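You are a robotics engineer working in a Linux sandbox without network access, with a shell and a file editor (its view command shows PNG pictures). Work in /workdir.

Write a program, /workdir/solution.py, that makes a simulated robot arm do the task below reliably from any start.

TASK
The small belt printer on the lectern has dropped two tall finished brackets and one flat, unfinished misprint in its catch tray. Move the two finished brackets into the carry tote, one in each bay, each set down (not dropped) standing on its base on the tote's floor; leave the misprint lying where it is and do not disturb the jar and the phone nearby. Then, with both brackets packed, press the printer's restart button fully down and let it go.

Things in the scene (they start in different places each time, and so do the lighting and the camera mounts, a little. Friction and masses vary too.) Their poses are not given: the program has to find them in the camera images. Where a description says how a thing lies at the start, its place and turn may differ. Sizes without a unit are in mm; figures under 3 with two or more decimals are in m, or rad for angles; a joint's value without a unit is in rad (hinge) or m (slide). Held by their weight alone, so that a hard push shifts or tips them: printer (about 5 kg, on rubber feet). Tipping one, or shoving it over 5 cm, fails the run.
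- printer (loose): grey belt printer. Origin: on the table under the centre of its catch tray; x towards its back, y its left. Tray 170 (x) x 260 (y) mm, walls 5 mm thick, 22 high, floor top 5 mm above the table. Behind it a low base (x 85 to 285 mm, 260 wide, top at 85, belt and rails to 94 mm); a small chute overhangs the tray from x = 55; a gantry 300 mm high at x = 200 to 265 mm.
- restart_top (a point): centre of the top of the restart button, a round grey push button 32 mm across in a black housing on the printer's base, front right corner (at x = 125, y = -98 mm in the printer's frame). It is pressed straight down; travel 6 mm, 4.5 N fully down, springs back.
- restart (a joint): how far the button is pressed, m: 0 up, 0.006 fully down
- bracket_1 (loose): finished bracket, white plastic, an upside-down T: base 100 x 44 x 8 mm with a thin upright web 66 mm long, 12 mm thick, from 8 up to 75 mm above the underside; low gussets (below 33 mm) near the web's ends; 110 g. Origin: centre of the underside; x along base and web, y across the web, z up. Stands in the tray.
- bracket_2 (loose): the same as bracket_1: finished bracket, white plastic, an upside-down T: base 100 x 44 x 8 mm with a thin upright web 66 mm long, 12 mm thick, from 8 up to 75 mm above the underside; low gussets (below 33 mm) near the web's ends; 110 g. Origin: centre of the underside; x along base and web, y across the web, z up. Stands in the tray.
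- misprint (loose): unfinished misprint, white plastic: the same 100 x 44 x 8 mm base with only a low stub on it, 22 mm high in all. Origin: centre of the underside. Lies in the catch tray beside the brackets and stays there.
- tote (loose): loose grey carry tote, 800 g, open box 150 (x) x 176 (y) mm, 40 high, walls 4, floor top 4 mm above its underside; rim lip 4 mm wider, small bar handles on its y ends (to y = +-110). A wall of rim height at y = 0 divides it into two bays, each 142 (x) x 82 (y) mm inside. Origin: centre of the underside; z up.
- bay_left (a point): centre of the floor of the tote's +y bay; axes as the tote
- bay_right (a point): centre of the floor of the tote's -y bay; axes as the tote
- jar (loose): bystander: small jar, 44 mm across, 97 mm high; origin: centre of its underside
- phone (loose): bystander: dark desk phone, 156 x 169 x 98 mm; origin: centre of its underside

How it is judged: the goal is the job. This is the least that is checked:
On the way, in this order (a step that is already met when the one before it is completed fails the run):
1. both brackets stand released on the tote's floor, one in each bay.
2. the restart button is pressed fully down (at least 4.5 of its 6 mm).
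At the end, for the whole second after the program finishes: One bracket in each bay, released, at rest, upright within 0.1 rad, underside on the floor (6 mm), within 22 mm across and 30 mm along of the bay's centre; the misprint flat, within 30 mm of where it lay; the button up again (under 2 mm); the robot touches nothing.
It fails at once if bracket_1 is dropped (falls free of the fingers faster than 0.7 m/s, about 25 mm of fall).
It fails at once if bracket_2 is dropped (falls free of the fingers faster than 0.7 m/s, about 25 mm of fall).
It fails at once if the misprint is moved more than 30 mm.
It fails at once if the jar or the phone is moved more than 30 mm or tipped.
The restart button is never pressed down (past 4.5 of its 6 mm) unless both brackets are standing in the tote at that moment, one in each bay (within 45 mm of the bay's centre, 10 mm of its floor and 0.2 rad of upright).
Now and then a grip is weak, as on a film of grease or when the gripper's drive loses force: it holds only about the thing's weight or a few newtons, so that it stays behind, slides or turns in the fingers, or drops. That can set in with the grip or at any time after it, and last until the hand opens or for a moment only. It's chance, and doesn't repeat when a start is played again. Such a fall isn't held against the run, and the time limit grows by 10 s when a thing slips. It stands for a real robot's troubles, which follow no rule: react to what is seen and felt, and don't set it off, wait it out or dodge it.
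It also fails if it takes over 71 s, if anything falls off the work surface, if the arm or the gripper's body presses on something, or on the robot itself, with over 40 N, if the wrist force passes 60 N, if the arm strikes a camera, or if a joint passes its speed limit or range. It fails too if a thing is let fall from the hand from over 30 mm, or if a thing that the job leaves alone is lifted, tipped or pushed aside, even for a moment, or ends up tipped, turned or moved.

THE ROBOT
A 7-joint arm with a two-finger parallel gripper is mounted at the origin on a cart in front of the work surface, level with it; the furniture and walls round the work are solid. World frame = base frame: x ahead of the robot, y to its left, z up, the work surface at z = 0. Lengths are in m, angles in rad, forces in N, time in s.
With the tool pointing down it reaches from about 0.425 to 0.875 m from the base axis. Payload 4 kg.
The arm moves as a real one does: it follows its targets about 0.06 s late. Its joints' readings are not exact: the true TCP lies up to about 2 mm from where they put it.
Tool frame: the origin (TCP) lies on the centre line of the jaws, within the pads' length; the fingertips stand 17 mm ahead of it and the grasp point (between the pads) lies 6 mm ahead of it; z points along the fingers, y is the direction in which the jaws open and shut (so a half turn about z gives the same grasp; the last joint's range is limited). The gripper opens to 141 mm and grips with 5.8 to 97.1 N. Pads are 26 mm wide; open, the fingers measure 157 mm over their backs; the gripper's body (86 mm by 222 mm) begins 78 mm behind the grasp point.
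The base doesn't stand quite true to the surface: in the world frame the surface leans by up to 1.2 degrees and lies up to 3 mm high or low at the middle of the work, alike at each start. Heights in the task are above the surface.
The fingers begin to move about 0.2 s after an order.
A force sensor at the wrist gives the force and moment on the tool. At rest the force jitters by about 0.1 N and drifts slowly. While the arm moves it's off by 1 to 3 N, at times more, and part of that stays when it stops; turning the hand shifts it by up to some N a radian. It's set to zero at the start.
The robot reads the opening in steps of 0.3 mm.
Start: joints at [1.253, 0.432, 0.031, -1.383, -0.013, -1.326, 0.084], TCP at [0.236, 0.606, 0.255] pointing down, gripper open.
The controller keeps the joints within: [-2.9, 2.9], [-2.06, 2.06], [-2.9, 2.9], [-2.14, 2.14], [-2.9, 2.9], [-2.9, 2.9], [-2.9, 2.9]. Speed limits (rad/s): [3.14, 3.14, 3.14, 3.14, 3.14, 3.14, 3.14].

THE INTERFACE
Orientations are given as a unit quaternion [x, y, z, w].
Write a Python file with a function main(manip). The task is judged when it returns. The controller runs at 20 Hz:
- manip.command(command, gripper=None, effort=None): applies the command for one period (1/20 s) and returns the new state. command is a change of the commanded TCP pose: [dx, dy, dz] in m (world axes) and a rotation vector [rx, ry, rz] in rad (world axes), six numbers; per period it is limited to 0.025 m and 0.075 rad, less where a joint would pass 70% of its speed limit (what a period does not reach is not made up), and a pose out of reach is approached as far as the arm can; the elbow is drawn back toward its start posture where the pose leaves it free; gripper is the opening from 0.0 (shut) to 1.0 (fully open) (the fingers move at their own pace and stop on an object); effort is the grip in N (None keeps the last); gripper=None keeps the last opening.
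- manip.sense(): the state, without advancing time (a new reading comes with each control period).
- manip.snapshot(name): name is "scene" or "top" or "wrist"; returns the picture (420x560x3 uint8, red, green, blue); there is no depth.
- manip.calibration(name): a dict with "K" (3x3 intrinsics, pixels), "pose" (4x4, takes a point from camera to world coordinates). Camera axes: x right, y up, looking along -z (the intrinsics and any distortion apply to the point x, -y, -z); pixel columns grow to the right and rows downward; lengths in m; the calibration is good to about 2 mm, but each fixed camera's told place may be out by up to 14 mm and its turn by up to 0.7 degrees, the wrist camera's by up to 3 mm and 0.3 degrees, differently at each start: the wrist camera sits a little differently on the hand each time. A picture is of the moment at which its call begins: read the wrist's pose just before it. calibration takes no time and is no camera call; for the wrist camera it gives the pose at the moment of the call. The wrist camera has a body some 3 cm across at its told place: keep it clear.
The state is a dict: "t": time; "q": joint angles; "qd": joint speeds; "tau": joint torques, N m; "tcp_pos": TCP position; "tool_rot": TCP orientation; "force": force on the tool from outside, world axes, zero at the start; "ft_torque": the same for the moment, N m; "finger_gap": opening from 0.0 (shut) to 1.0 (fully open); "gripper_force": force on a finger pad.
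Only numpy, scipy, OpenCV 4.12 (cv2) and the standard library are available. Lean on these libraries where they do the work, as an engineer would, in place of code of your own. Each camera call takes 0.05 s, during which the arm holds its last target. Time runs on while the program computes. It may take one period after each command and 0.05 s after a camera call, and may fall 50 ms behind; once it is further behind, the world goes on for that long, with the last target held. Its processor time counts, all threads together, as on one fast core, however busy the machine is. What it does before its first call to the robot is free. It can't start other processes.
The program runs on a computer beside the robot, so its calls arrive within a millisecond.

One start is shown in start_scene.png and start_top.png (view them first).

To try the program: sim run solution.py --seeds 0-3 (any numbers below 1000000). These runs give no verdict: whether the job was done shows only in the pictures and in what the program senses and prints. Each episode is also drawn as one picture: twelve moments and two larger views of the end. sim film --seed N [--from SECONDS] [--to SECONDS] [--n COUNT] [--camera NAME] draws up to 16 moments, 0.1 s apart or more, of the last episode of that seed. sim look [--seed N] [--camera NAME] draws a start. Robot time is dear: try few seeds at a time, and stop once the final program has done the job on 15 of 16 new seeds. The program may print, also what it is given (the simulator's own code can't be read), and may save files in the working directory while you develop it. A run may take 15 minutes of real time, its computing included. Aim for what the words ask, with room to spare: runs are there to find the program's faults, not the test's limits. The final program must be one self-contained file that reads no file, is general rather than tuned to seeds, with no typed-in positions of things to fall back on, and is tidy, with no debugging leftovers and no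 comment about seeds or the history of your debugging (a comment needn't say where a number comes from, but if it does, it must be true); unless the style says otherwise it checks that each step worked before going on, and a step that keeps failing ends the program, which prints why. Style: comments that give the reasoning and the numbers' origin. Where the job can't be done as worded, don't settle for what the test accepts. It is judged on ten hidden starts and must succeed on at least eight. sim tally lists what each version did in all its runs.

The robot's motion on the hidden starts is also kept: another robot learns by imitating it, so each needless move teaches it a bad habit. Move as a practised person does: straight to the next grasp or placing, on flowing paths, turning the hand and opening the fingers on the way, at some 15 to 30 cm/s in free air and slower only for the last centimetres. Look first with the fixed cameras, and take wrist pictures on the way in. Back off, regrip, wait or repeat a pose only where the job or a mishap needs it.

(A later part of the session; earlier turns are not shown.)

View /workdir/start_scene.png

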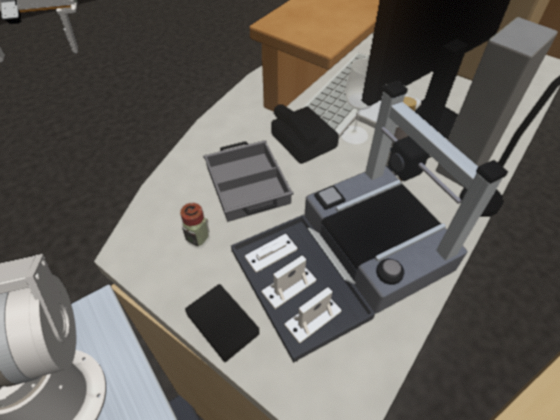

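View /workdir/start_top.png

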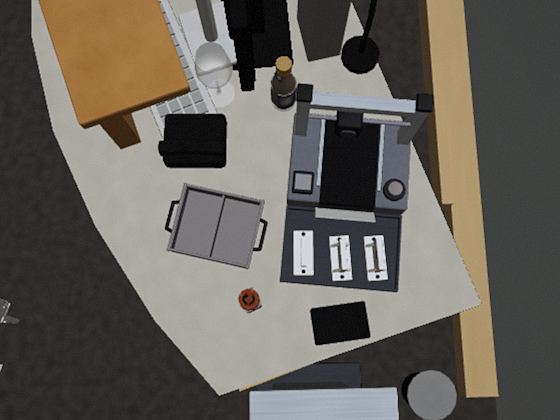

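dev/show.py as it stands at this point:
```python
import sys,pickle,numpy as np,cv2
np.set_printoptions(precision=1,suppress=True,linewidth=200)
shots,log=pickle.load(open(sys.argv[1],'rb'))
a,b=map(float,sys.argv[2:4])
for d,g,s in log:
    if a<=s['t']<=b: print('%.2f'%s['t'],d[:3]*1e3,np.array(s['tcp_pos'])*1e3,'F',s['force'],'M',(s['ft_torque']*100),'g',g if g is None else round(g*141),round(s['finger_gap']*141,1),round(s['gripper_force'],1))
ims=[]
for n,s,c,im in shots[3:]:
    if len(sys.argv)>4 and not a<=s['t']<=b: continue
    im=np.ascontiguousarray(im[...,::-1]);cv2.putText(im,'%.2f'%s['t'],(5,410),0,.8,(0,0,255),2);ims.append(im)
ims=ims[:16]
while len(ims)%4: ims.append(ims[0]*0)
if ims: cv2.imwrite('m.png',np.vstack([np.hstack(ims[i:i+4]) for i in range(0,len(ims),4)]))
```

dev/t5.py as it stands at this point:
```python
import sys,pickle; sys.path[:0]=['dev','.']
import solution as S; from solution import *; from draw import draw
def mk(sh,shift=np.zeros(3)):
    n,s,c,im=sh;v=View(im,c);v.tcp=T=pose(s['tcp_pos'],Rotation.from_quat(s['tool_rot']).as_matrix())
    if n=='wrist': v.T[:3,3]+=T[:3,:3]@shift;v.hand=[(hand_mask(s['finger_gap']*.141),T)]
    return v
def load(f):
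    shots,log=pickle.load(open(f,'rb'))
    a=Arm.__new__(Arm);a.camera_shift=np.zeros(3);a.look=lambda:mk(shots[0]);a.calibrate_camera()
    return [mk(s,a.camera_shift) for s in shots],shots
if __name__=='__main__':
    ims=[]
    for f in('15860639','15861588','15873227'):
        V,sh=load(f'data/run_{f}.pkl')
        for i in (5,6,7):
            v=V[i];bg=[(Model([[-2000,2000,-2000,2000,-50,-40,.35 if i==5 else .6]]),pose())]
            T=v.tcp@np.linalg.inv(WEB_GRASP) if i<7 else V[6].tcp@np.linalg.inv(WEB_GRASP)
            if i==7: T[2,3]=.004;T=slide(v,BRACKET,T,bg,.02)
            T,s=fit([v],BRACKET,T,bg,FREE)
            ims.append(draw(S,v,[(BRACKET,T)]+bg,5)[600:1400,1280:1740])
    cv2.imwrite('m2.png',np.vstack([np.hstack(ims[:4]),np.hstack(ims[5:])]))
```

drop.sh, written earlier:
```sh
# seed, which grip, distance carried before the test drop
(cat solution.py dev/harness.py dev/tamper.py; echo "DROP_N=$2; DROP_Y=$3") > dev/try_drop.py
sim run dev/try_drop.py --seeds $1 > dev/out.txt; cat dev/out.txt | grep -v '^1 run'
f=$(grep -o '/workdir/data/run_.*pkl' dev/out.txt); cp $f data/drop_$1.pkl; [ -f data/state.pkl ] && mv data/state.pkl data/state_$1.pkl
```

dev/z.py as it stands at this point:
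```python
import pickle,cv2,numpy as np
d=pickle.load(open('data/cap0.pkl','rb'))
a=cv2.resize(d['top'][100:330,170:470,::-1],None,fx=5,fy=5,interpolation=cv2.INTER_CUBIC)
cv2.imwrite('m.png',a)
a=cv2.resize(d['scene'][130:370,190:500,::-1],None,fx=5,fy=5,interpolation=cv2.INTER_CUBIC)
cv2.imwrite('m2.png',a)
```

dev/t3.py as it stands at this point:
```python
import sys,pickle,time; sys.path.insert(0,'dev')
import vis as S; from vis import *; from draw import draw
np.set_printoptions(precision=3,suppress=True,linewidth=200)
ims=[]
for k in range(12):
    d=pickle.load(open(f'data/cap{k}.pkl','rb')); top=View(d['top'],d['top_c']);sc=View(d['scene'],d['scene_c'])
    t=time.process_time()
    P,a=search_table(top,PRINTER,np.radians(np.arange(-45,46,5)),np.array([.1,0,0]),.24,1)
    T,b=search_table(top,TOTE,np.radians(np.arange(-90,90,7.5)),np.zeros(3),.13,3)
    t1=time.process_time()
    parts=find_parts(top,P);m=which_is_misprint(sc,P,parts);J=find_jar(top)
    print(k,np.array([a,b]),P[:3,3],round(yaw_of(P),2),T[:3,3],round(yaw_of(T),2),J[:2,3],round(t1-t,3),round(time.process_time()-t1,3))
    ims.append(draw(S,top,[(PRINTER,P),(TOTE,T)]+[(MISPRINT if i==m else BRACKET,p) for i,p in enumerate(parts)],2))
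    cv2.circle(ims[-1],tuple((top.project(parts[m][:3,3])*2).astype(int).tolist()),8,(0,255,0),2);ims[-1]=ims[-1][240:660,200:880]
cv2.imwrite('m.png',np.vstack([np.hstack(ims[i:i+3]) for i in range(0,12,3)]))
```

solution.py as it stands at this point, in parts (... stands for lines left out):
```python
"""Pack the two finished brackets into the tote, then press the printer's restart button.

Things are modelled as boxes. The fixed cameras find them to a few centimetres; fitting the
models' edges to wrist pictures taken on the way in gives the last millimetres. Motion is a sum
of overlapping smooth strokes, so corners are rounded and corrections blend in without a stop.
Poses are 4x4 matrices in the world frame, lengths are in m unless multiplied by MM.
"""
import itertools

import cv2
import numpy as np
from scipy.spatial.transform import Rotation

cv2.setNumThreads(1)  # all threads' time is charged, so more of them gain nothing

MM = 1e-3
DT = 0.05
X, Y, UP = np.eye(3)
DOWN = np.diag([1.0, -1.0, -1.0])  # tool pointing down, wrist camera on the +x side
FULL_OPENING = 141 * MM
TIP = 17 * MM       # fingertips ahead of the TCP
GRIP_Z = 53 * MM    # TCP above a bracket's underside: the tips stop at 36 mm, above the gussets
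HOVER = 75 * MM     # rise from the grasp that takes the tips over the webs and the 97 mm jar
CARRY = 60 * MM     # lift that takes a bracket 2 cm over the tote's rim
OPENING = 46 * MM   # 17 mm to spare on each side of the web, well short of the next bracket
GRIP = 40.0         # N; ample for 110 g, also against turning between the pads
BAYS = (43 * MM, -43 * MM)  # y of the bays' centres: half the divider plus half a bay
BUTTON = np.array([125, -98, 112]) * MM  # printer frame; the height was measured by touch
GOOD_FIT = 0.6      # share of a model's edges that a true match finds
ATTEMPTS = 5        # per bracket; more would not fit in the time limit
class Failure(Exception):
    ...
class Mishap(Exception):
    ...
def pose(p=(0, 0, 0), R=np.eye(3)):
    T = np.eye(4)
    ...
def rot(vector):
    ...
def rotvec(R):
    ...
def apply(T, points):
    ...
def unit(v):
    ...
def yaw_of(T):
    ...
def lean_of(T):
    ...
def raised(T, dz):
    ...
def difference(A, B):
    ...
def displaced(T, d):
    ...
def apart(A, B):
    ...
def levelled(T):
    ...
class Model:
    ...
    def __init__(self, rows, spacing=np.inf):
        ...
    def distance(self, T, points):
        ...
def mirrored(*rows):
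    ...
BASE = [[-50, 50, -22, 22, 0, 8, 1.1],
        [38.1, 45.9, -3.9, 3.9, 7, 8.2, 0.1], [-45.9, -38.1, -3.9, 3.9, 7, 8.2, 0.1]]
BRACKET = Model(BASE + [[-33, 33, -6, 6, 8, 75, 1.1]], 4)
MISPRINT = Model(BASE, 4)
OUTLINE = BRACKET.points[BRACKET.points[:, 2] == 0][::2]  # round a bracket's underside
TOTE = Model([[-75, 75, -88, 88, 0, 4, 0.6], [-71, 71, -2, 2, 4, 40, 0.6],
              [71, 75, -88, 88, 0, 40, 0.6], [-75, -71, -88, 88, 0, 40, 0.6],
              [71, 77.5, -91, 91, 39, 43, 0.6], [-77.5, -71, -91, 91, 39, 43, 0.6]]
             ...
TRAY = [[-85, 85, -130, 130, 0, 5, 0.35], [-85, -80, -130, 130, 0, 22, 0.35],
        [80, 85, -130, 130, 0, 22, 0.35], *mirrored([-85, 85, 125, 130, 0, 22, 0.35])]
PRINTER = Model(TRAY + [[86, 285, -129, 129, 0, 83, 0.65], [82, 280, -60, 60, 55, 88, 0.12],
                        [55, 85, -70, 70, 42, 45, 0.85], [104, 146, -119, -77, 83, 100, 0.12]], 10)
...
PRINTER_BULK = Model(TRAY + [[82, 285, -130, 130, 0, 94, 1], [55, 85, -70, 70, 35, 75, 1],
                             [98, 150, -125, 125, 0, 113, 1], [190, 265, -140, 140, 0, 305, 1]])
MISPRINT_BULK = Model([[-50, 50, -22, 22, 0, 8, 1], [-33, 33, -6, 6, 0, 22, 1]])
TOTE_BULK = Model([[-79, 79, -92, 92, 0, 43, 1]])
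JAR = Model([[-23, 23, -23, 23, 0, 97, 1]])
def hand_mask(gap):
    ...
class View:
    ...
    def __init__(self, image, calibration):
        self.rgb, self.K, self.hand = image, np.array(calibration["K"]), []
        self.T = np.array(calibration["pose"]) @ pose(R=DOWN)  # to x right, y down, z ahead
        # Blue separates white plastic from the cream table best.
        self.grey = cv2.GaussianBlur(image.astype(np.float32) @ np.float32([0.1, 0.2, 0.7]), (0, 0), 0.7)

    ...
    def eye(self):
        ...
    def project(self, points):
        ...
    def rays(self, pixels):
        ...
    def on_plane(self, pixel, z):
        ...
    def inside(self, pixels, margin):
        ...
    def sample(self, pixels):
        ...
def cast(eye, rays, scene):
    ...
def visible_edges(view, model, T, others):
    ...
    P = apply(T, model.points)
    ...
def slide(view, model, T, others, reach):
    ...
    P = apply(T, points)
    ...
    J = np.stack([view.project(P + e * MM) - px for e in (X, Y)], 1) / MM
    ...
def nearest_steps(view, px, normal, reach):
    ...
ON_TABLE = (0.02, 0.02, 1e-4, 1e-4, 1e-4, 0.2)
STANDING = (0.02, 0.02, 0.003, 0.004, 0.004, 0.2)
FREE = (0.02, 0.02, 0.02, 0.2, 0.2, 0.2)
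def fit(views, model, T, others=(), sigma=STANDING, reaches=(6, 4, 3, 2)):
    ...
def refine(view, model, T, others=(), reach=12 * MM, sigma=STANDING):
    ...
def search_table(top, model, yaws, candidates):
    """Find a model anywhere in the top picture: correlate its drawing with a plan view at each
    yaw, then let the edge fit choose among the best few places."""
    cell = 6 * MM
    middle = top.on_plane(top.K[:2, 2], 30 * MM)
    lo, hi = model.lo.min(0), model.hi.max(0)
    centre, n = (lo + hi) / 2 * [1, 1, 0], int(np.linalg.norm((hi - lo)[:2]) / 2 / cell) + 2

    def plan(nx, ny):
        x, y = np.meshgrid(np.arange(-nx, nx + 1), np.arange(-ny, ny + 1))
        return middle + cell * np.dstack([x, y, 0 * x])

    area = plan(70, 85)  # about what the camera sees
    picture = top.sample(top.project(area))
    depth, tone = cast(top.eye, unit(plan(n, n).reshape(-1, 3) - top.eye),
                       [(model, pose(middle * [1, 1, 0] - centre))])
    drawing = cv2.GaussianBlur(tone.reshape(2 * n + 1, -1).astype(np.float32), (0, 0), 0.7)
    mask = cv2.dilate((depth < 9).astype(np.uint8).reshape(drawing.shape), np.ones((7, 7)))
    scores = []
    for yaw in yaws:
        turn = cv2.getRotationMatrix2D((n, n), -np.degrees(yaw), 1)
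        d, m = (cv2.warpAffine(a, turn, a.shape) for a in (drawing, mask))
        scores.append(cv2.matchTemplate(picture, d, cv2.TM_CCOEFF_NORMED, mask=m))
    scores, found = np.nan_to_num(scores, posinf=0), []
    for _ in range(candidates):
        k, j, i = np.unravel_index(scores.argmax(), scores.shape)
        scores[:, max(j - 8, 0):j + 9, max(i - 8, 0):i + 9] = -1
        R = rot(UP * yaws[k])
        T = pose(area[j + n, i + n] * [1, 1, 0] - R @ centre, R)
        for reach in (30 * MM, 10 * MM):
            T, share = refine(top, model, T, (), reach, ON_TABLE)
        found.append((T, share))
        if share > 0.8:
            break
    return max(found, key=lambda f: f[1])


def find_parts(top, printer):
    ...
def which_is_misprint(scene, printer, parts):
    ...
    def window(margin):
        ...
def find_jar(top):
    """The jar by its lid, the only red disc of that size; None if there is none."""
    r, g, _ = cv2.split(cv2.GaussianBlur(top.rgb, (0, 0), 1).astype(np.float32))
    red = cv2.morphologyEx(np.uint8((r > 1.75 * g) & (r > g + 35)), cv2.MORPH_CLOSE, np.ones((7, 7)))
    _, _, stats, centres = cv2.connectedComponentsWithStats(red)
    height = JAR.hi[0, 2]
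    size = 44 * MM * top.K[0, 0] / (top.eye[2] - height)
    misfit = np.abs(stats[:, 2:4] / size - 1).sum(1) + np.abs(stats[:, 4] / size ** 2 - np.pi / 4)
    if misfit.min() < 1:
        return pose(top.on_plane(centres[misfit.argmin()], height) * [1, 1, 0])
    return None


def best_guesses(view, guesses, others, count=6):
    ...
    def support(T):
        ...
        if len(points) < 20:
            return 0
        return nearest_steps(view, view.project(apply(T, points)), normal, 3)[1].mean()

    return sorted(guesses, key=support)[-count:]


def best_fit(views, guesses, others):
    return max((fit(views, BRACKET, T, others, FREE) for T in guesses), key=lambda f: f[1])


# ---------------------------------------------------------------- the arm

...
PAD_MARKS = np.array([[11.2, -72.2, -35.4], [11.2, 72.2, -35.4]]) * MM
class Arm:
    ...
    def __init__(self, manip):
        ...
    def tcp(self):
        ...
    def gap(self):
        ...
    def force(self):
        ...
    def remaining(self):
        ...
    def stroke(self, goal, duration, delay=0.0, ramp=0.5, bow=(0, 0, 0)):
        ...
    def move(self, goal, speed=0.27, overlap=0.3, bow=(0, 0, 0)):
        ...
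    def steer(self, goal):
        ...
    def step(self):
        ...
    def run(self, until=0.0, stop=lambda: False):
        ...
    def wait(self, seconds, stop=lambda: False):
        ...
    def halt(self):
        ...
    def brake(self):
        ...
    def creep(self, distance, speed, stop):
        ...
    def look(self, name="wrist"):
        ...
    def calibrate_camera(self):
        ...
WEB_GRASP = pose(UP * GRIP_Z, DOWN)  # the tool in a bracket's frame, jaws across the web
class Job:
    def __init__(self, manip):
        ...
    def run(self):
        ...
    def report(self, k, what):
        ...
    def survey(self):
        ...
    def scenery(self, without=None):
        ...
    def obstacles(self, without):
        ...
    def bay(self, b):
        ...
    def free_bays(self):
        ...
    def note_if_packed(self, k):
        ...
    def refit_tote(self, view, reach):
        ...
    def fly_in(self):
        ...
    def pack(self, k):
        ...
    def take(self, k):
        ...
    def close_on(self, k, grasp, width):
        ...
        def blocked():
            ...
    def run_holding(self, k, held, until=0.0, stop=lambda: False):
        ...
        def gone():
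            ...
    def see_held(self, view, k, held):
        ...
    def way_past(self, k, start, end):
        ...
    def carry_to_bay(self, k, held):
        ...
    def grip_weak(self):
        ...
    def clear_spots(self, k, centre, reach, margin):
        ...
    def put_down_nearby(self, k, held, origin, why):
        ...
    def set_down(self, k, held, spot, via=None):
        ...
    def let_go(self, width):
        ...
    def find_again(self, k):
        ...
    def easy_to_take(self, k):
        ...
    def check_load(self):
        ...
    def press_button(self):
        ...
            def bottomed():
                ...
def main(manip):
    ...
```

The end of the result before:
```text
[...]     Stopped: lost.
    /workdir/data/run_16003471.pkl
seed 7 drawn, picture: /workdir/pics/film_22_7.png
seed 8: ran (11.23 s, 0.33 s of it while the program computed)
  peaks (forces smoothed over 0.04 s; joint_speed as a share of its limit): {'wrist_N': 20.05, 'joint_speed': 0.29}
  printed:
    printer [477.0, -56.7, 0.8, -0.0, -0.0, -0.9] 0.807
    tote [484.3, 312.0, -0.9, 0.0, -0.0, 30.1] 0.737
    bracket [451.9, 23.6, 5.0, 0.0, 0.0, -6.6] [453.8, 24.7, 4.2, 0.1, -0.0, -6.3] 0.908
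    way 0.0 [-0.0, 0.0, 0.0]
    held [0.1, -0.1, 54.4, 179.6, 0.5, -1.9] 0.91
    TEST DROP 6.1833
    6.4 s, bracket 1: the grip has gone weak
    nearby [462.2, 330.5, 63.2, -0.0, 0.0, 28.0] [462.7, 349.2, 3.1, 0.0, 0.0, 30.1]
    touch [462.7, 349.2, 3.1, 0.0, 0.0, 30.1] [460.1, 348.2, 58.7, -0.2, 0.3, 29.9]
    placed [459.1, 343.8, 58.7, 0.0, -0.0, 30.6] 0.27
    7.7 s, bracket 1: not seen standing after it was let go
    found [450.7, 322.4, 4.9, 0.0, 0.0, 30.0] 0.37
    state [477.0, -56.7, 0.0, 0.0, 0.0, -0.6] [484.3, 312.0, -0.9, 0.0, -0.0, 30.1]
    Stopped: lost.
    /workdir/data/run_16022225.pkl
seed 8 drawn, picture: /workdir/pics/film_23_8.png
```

```bash
cd /workdir; bash dev/drop.sh 9 2 0.0 | tail -8; bash dev/drop.sh 10 2 0.1| tail -8; bash dev/drop.sh 11 1 0.05| tail -8; python3 dev/show.py data/drop_8.pkl 6.3 7.1; python3 - <<'E'
import pickle,cv2,numpy as np
rows=[]
for s in (5,7,8,9,10,11):
    shots,_=pickle.load(open(f'data/drop_{s}.pkl','rb')); rows.append(np.hstack([x[3][:300,:,::-1] for x in shots[-3:]]))
cv2.imwrite('m.png',np.vstack(rows))
E
```

View /workdir/m.png

```text
seed 9: ran (1.62 s, 0.17 s of it while the program computed)
  peaks (forces smoothed over 0.04 s; joint_speed as a share of its limit): {'wrist_N': 0.15, 'joint_speed': 0.0}
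  printed:
    Stopped: the top camera does not show the tote.
    /workdir/data/run_16034931.pkl
    13.4 s, bracket 2: the grip has gone weak
    nearby [487.8, 151.4, 64.3, -0.0, 0.0, 14.6] [487.8, 151.4, -0.0, 0.0, 0.0, 14.6]
    13.7 s, bracket 2: slipped out of the fingers
    found [482.9, 181.4, 4.9, -0.0, -0.0, 16.9] 0.154
    state [522.8, -63.1, -0.0, 0.0, -0.0, -7.6] [466.3, 282.0, 0.3, 0.1, -0.0, 20.7]
    Stopped: lost.
    /workdir/data/run_16052557.pkl
seed 10 drawn, picture: /workdir/pics/film_25_10.png
    touch [470.9, 223.3, 3.5, 0.0, 0.0, -10.9] [477.2, 220.5, 40.1, -0.1, -0.6, -10.8]
    placed [471.1, 226.6, 39.9, 0.0, 0.0, -10.9] 0.322
    7.0 s, bracket 1: not seen standing after it was let go
    found [454.2, 225.1, 3.9, 0.1, -0.0, -10.7] 1.0
    state [516.2, -8.7, 0.0, -0.0, -0.0, -14.9] [479.1, 265.5, -0.5, 0.0, 0.0, -10.9]
    Stopped: lost.
    /workdir/data/run_16065892.pkl
seed 11 drawn, picture: /workdir/pics/film_26_11.png
6.33 [ 0.4 13.4 -0. ] [460.3 273.4 116.6] F [ 0.8  2.1 -1.3] M [ 0.7  0.2 -1.2] g 16 11.9 40.0
6.38 [ 0.4 12.9 -0. ] [460.7 286.8 116.5] F [-0.1  1.4 -1.4] M [ 4.2 -0.5 -1.1] g 16 11.9 40.0
6.43 [ 0.3 11.9 -0. ] [461.1 299.9 116.6] F [-0.5  0.6  0.4] M [ 4.5 -1.6 -1.5] g 0 14.1 0.0
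6.48 [ 0.3  9.3 -0. ] [461.4 312.5 116.6] F [0.2 1.2 1. ] M [16.  -1.3  0.6] g 0 15.2 0.2
6.53 [ 0.2  7.7 -0. ] [460.5 323.6 116.6] F [-0.6  0.5 -0.5] M [ 9.2  0.1 -1.1] g 0 15.8 0.1
6.58 [ 0.2  6.2 -0. ] [459.  333.3 116.4] F [-2.   5.  -0.6] M [42.3 26.3 -0.9] g 0 16.1 0.2
6.63 [ 0.1  4.1 -0.2] [459.4 338.7 116.2] F [-1.   2.2 -1. ] M [ 5.8  5.9 -1.3] g 0 13.0 6.1
6.68 [ 0.1  4.1 -0.9] [460.3 341.6 115.9] F [-0.2  0.7 -2. ] M [ 1.3 -3.1  0.2] g 0 11.9 37.7
6.73 [ 0.1  3.2 -2. ] [461.  344.3 115.1] F [ 0.3  1.  -1. ] M [10.7 -8.3 -0.2] g 0 11.9 37.6
6.78 [ 0.   1.7 -3.1] [461.2 346.6 113.4] F [-1.   1.4  2.4] M [ 6.6 10.4 -1.7] g 0 11.9 39.1
6.83 [ 0.   0.4 -4.1] [460.3 348.5 111.7] F [-3.6  0.7 13.6] M [-9.1 49.5 -6.4] g 0 11.9 45.0
6.88 [0. 0. 0.] [459.5 350.7 109.9] F [-9.1  4.1 22.1] M [  7.3 168.7 -18.1] g 46 11.9 51.9
6.93 [0. 0. 0.] [459.8 351.7 109.7] F [-5.8  4.4 18. ] M [ 27.6 118.2  -8.9] g 46 11.9 48.3
6.98 [0. 0. 0.] [460.  352.1 109.6] F [-6.7  3.7 18.7] M [ 26.1 122.9  -9.9] g 46 11.9 49.1
7.03 [0. 0. 0.] [459.9 352.3 109.5] F [-7.   3.9 19.1] M [ 18.5 131.5 -11. ] g 46 11.9 49.3
7.08 [0. 0. 0.] [460.3 352.4 108.3] F [-2.2  3.1  0.4] M [45.9 43.9 -2.5] g 46 15.0 1.2
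```

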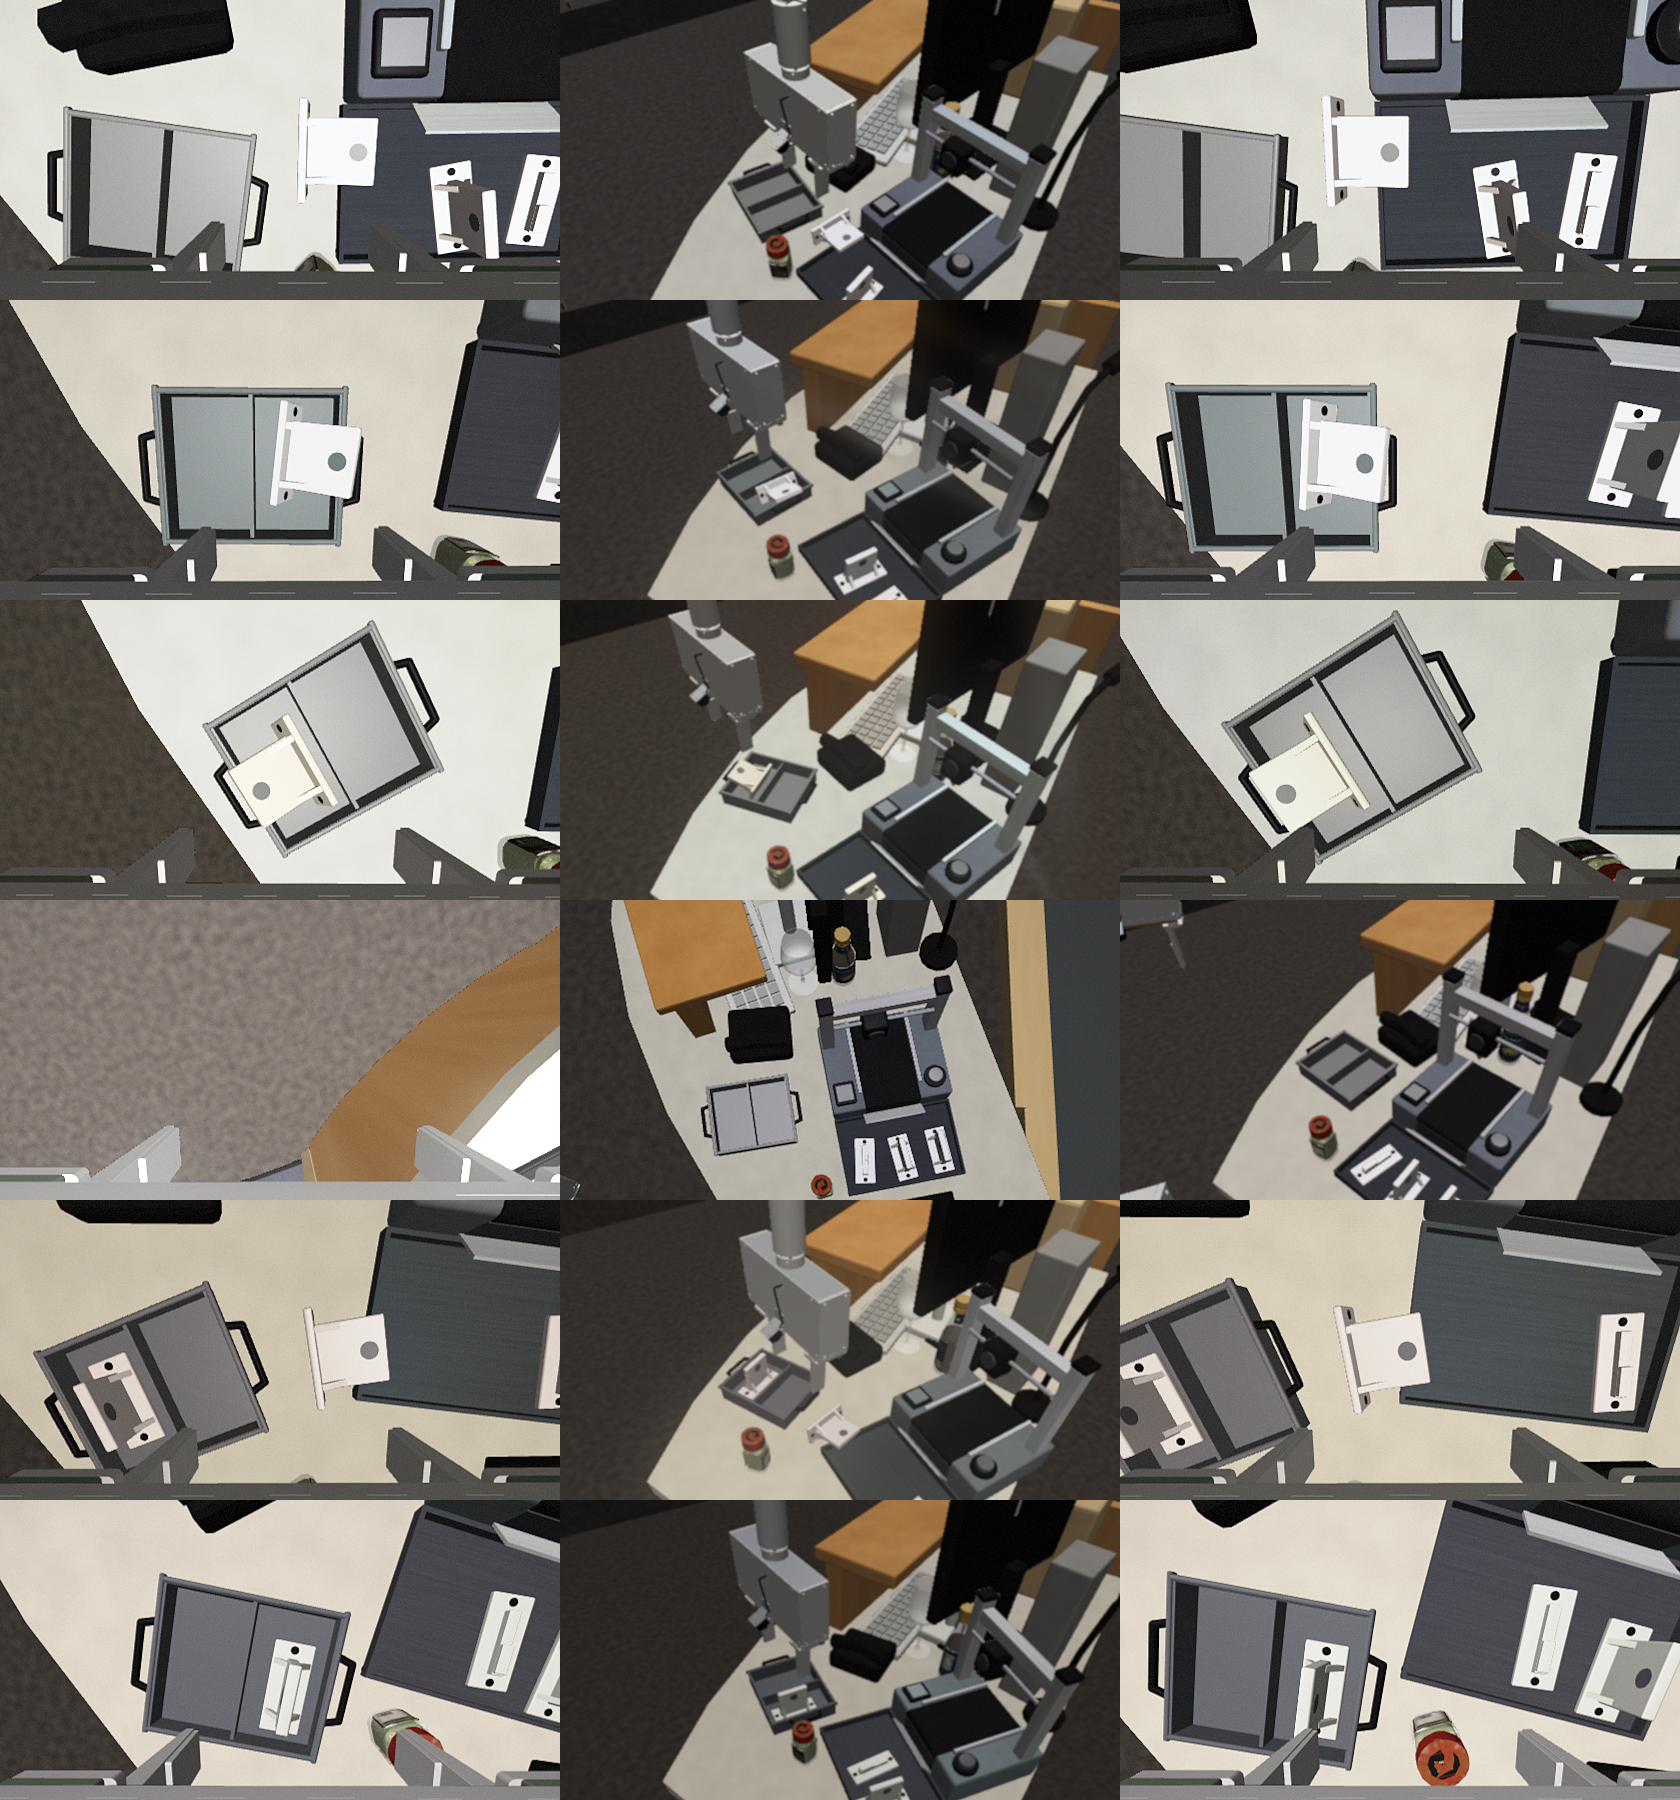

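```bash
cd /workdir; python3 - <<'E'
s=open('solution.py').read()
def R(a,b):
    global s
    assert s.count(a)==1,(a,s.count(a)); s=s.replace(a,b)
R("""        # Blue separates white plastic from the cream table best.
        self.grey = cv2.GaussianBlur(image.astype(np.float32) @ np.float32([0.1, 0.2, 0.7]), (0, 0), 0.7)
""","""        self.mix((0.6, 0.3, 0.1))  # red tells the bluish tote from the cream table best

    def mix(self, weights):
        \"\"\"Choose the blend of red, green and blue that edges are looked for in.\"\"\"
        self.grey = cv2.GaussianBlur(self.rgb.astype(np.float32) @ np.float32(weights), (0, 0), 0.7)
        return self
""")
R("""    area = plan(70, 85)  # about what the camera sees
    picture = top.sample(top.project(area))
""","""    def detail(image):  # the tote's shade varies from start to start, its outlines do not
        image = np.log(np.float32(image) / np.max(image) + 0.3)
        return cv2.GaussianBlur(image, (0, 0), 0.7) - cv2.GaussianBlur(image, (0, 0), 3)

    area = plan(70, 85)  # about what the camera sees
    picture = detail(top.sample(top.project(area)))
""")
R("drawing = cv2.GaussianBlur(tone.reshape(2 * n + 1, -1).astype(np.float32), (0, 0), 0.7)","drawing = detail(tone.reshape(2 * n + 1, -1))")
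R("np.ones((7, 7)))\n    scores = []","np.ones((5, 5)))\n    scores = []")
R("def best_fit(",'''def fallen_guesses(view, near, others, count=24):
    """Likely poses of a bracket lying any way up. Its edges as seen from 50 directions, each
    turned in steps of 12 degrees, are slid over maps of the picture's edge directions."""
    gx, gy = cv2.Sobel(view.grey, -1, 1, 0) / 8, cv2.Sobel(view.grey, -1, 0, 1) / 8
    pixels = np.dstack(np.meshgrid(*(np.arange(0, n, 2) for n in view.grey.shape[::-1])))
    known = cast(view.eye, view.rays(pixels), [*others, *view.hand])[1].reshape(pixels.shape[:2])
    known = np.nan_to_num(known, nan=0).astype(np.float32)
    unexplained = (cv2.morphologyEx(known, cv2.MORPH_GRADIENT, np.ones((3, 3))) < 0.05) & (known > 0) & (known < 1.05)
    pad, maps = 50, []
    for a in np.arange(16) * np.pi / 8:
        rise = gx * np.cos(a) + gy * np.sin(a)
        edge = np.float32((rise > 3) & (rise > 0.93 * np.hypot(gx, gy)))
        edge = cv2.GaussianBlur(cv2.dilate(edge, np.ones((4, 4))), (0, 0), 1.5)[::2, ::2]
        maps.append(np.pad(np.uint16(edge * np.where(unexplained, 100, 35)), pad))
    rows, columns = known.shape

    centre, heart = np.r_[near[:2], 0.03], UP * 0.035  # its middle, in the world and in the model
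    at, to_eye = view.project(centre), unit(view.eye - centre)
    backdrop = [(Model([[-999, 999, -999, 999, -90, -80, 0.6]]), pose(centre))]
    bare = copy.copy(view)
    bare.hand, found = [], []
    for i in range(50):  # a spiral over half a sphere; the other half looks the same
        z, turn = 1 - (2 * i + 1) / 50, i * 0.618 % 1 * np.pi
        direction = np.r_[np.sqrt(1 - z * z) * np.array([np.cos(turn), np.sin(turn)]), z]
        R = Rotation.align_vectors(to_eye, direction)[0].as_matrix()
        T = pose(centre - R @ heart, R)
        points, normal = visible_edges(bare, BRACKET, T, backdrop)
        spots, normal = (view.project(apply(T, points)) - at)[::2] @ [1, 1j], normal[::2] @ [1, 1j]
        for a in np.radians(np.arange(0, 360, 12)):
            turned = spots * np.exp(-1j * a) / 2
            bins = np.round(np.angle(normal * np.exp(-1j * a)) * 8 / np.pi).astype(int) % 16
            score = np.zeros((rows, columns), np.uint16)
            for b, u, v in zip(bins, *(np.clip(np.round(c), -pad, pad).astype(int) + pad
                                       for c in (turned.real, turned.imag))):
                score += maps[b][v:v + rows, u:u + columns]
            _, value, _, pixel = cv2.minMaxLoc(score)
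            found.append((value / (len(bins) + 10), R, a, pixel))
    guesses = []
    for _, R, a, pixel in sorted(found, key=lambda f: -f[0])[:count]:
        place = view.on_plane(2 * np.array(pixel), centre[2])
        R = rot(np.cross(to_eye, unit(view.eye - place))) @ rot(to_eye * a) @ R
        guesses.append(pose(place - R @ heart, R))
    return guesses


def best_fit(''')
R("import itertools\n","import copy\nimport itertools\n")
open('solution.py','w').write(s)
E
cat > dev/t6.py <<'E'
from t5 import *
import time
np.set_printoptions(precision=2,suppress=True,linewidth=200)
ims=[]
for sd in (5,7,8,10,11):
    V,sh=load(f'data/drop_{sd}.pkl');k,P,To,M,J,B,pk,_=pickle.load(open(f'data/state_{sd}.pkl','rb'))
    a,b=V[-3].mix((0,.1,.9)),V[-1].mix((0,.1,.9));oth=[(PRINTER,P),(TOTE,To),(MISPRINT,M),(BRACKET,B[1-k])]
    t=time.process_time();G=fallen_guesses(a,B[k][:3,3],oth);t1=time.process_time()
    F=[fit([a],BRACKET,g,oth,FREE) for g in G];t2=time.process_time()
    print(sd,round(t1-t,2),round(t2-t1,2),np.array([f[1] for f in F]))
    F=[fit([a,b],BRACKET,f[0],oth,FREE) for f in sorted(F,key=lambda f:-f[1])[:4]]
    for T,s in F: print('   ',T[:3,3]*1e3,T[:3,2],round(s,2),'lowest',round(apply(T,BRACKET.points)[:,2].min()*1e3,1))
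    T=max(F,key=lambda f:f[1])[0]
    for v in(a,b):
        u=(v.project(apply(T,UP*.035))*3).astype(int);im=np.pad(draw(S,v,[(BRACKET,T)]+oth),((200,200),(200,200),(0,0)));ims.append(im[u[1]:u[1]+400,u[0]:u[0]+400])
cv2.imwrite('m.png',np.vstack([np.hstack(ims[0::2]),np.hstack(ims[1::2])]))
E
OMP_NUM_THREADS=1 python3 dev/t6.py
mkdir -p looks; for s in $(seq 20 79); do f=$(sim look --seed $s --camera top | cut -d' ' -f2); mv $f looks/top_$s.png; done
cat > dev/t7.py <<'E'
from t5 import *
import time,glob
d=pickle.load(open('data/cap0.pkl','rb'));out=[];ims=[]
items=[(k,)+tuple(pickle.load(open(f'data/cap{k}.pkl','rb'))[n] for n in('top','top_c')) for k in range(12)]+[(f[10:-4],cv2.imread(f)[...,::-1].copy(),d['top_c']) for f in sorted(glob.glob('looks/top*'))]
for k,im,c in items:
    top=View(im,c);t=time.process_time()
    P,a=search_table(top,PRINTER,np.radians(np.arange(-45,46,6)),2);T,b=search_table(top,TOTE,np.radians(np.arange(-90,90,7.5)),4)
    T1,b1=search_table(top,TOTE,np.radians(np.arange(-90,90,7.5)),1)
    parts=find_parts(top,P);J=find_jar(top)
    out.append('%s:%.2f/%.2f/%.2f%s'%(k,a,b,b1,'' if J is not None else ' NOJAR'))
    im=draw(S,top,[(PRINTER,P),(TOTE,T)]+[(MISPRINT,p) for p in parts],1)
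    if J is not None: cv2.circle(im,tuple(top.project(J[:3,3]+UP*.097).astype(int).tolist()),12,(0,255,0),2)
    ims.append(cv2.resize(im[130:340,100:450],None,fx=.7,fy=.7,interpolation=cv2.INTER_AREA))
print('  '.join(out))
cv2.imwrite('m2.png',np.vstack([np.hstack(ims[i:i+8]) for i in range(0,72,8)]))
E
OMP_NUM_THREADS=1 python3 dev/t7.py
```

View /workdir/m.png

View /workdir/m2.png

```text
5 1.61 0.31 [0.96 0.94 0.81 0.7  0.96 0.   0.58 0.42 0.34 0.46 0.48 0.   0.47 0.   0.54 0.47 0.   0.   0.   0.   0.55 0.61 0.42 0.  ]
    [526.6  144.48  25.07] [-0.01 -0.99  0.11] 0.94 lowest 2.7
    [526.72 144.49  25.17] [-0.01 -0.99  0.11] 0.97 lowest 1.9
    [526.68 144.49  24.94] [-0.01 -0.99  0.11] 0.96 lowest 1.9
    [526.62 144.45  25.12] [-0.01 -0.99  0.11] 0.94 lowest 2.5
7 1.09 0.34 [0.54 0.86 0.66 0.51 0.51 0.84 0.64 0.47 0.79 0.48 0.34 0.43 0.31 0.63 0.61 0.15 0.68 0.94 0.39 0.17 0.64 0.39 0.26 0.34]
    [493.76 292.77  25.12] [-0.1  -0.92  0.39] 0.88 lowest 4.4
    [493.75 292.78  25.12] [-0.1  -0.92  0.39] 0.87 lowest 4.4
    [493.76 292.8   25.14] [-0.1  -0.92  0.38] 0.87 lowest 4.4
    [493.74 292.79  25.11] [-0.1  -0.92  0.39] 0.88 lowest 4.4
8 1.09 0.3 [0.74 0.7  0.78 0.68 0.71 0.56 0.44 0.4  0.61 0.42 0.37 0.4  0.48 0.51 0.77 0.33 0.47 0.68 0.53 0.49 0.38 0.48 0.46 0.32]
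    [468.71 329.88  23.71] [-0.49  0.8   0.35] 0.6 lowest -0.2
    [427.33 397.61  44.64] [ 0.49 -0.84 -0.24] 0.64 lowest 19.5
    [473.08 324.38  47.58] [-0.5   0.86 -0.07] 0.5 lowest 13.7
    [467.67 328.24  24.12] [-0.46  0.85  0.26] 0.59 lowest -3.1
10 1.03 0.28 [0.53 0.78 0.91 0.82 0.87 0.44 0.66 0.3  0.8  0.41 0.65 0.62 0.42 0.63 0.32 0.44 0.64 0.53 0.37 0.61 0.41 0.34 0.39 0.35]
    [499.07 125.47  21.78] [ 0.16 -0.98  0.15] 0.73 lowest -0.1
    [499.83 125.59  22.98] [ 0.15 -0.98  0.13] 0.81 lowest -3.6
    [499.08 126.56  27.32] [ 0.15 -0.99  0.03] 0.71 lowest 0.4
    [499.14 125.47  22.02] [ 0.16 -0.98  0.15] 0.75 lowest -0.3
11 1.04 0.29 [0.98 0.71 0.56 0.4  0.49 0.52 0.38 0.61 0.54 0.45 0.72 0.52 0.27 0.56 0.53 0.41 0.36 0.37 0.6  0.58 0.46 0.28 0.65 0.63]
    [454.36 225.3    6.88] [-0.01 -0.    1.  ] 0.91 lowest 6.4
    [493.32 220.47  34.95] [-0.98  0.15 -0.13] 0.44 lowest -16.7
    [455.65 226.64  10.02] [-0.1  -0.17  0.98] 0.71 lowest 2.7
    [464.97 225.34  50.  ] [-0.44  0.56 -0.7 ] 0.26 lowest -24.2
Traceback (most recent call last):
  File "/workdir/dev/t7.py", line 7, in <module>
    P,a=search_table(top,PRINTER,np.radians(np.arange(-45,46,6)),2);T,b=search_table(top,TOTE,np.radians(np.arange(-90,90,7.5)),4)
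        ~~~~~~~~~~~~^^^^^^^^^^^^^^^^^^^^^^^^^^^^^^^^^^^^^^^^^^^^^^^
  File "/workdir/solution.py", line 334, in search_table
    scores.append(cv2.matchTemplate(picture, d, cv2.TM_CCOEFF_NORMED, mask=m))
                  ~~~~~~~~~~~~~~~~~^^^^^^^^^^^^^^^^^^^^^^^^^^^^^^^^^^^^^^^^^^
cv2.error: OpenCV(4.12.0) /io/opencv/modules/imgproc/src/templmatch.cpp:1168: error: (-215:Assertion failed) (depth == CV_8U || depth == CV_32F) && type == _templ.type() && _img.dims() <= 2 in function 'matchTemplate'
```

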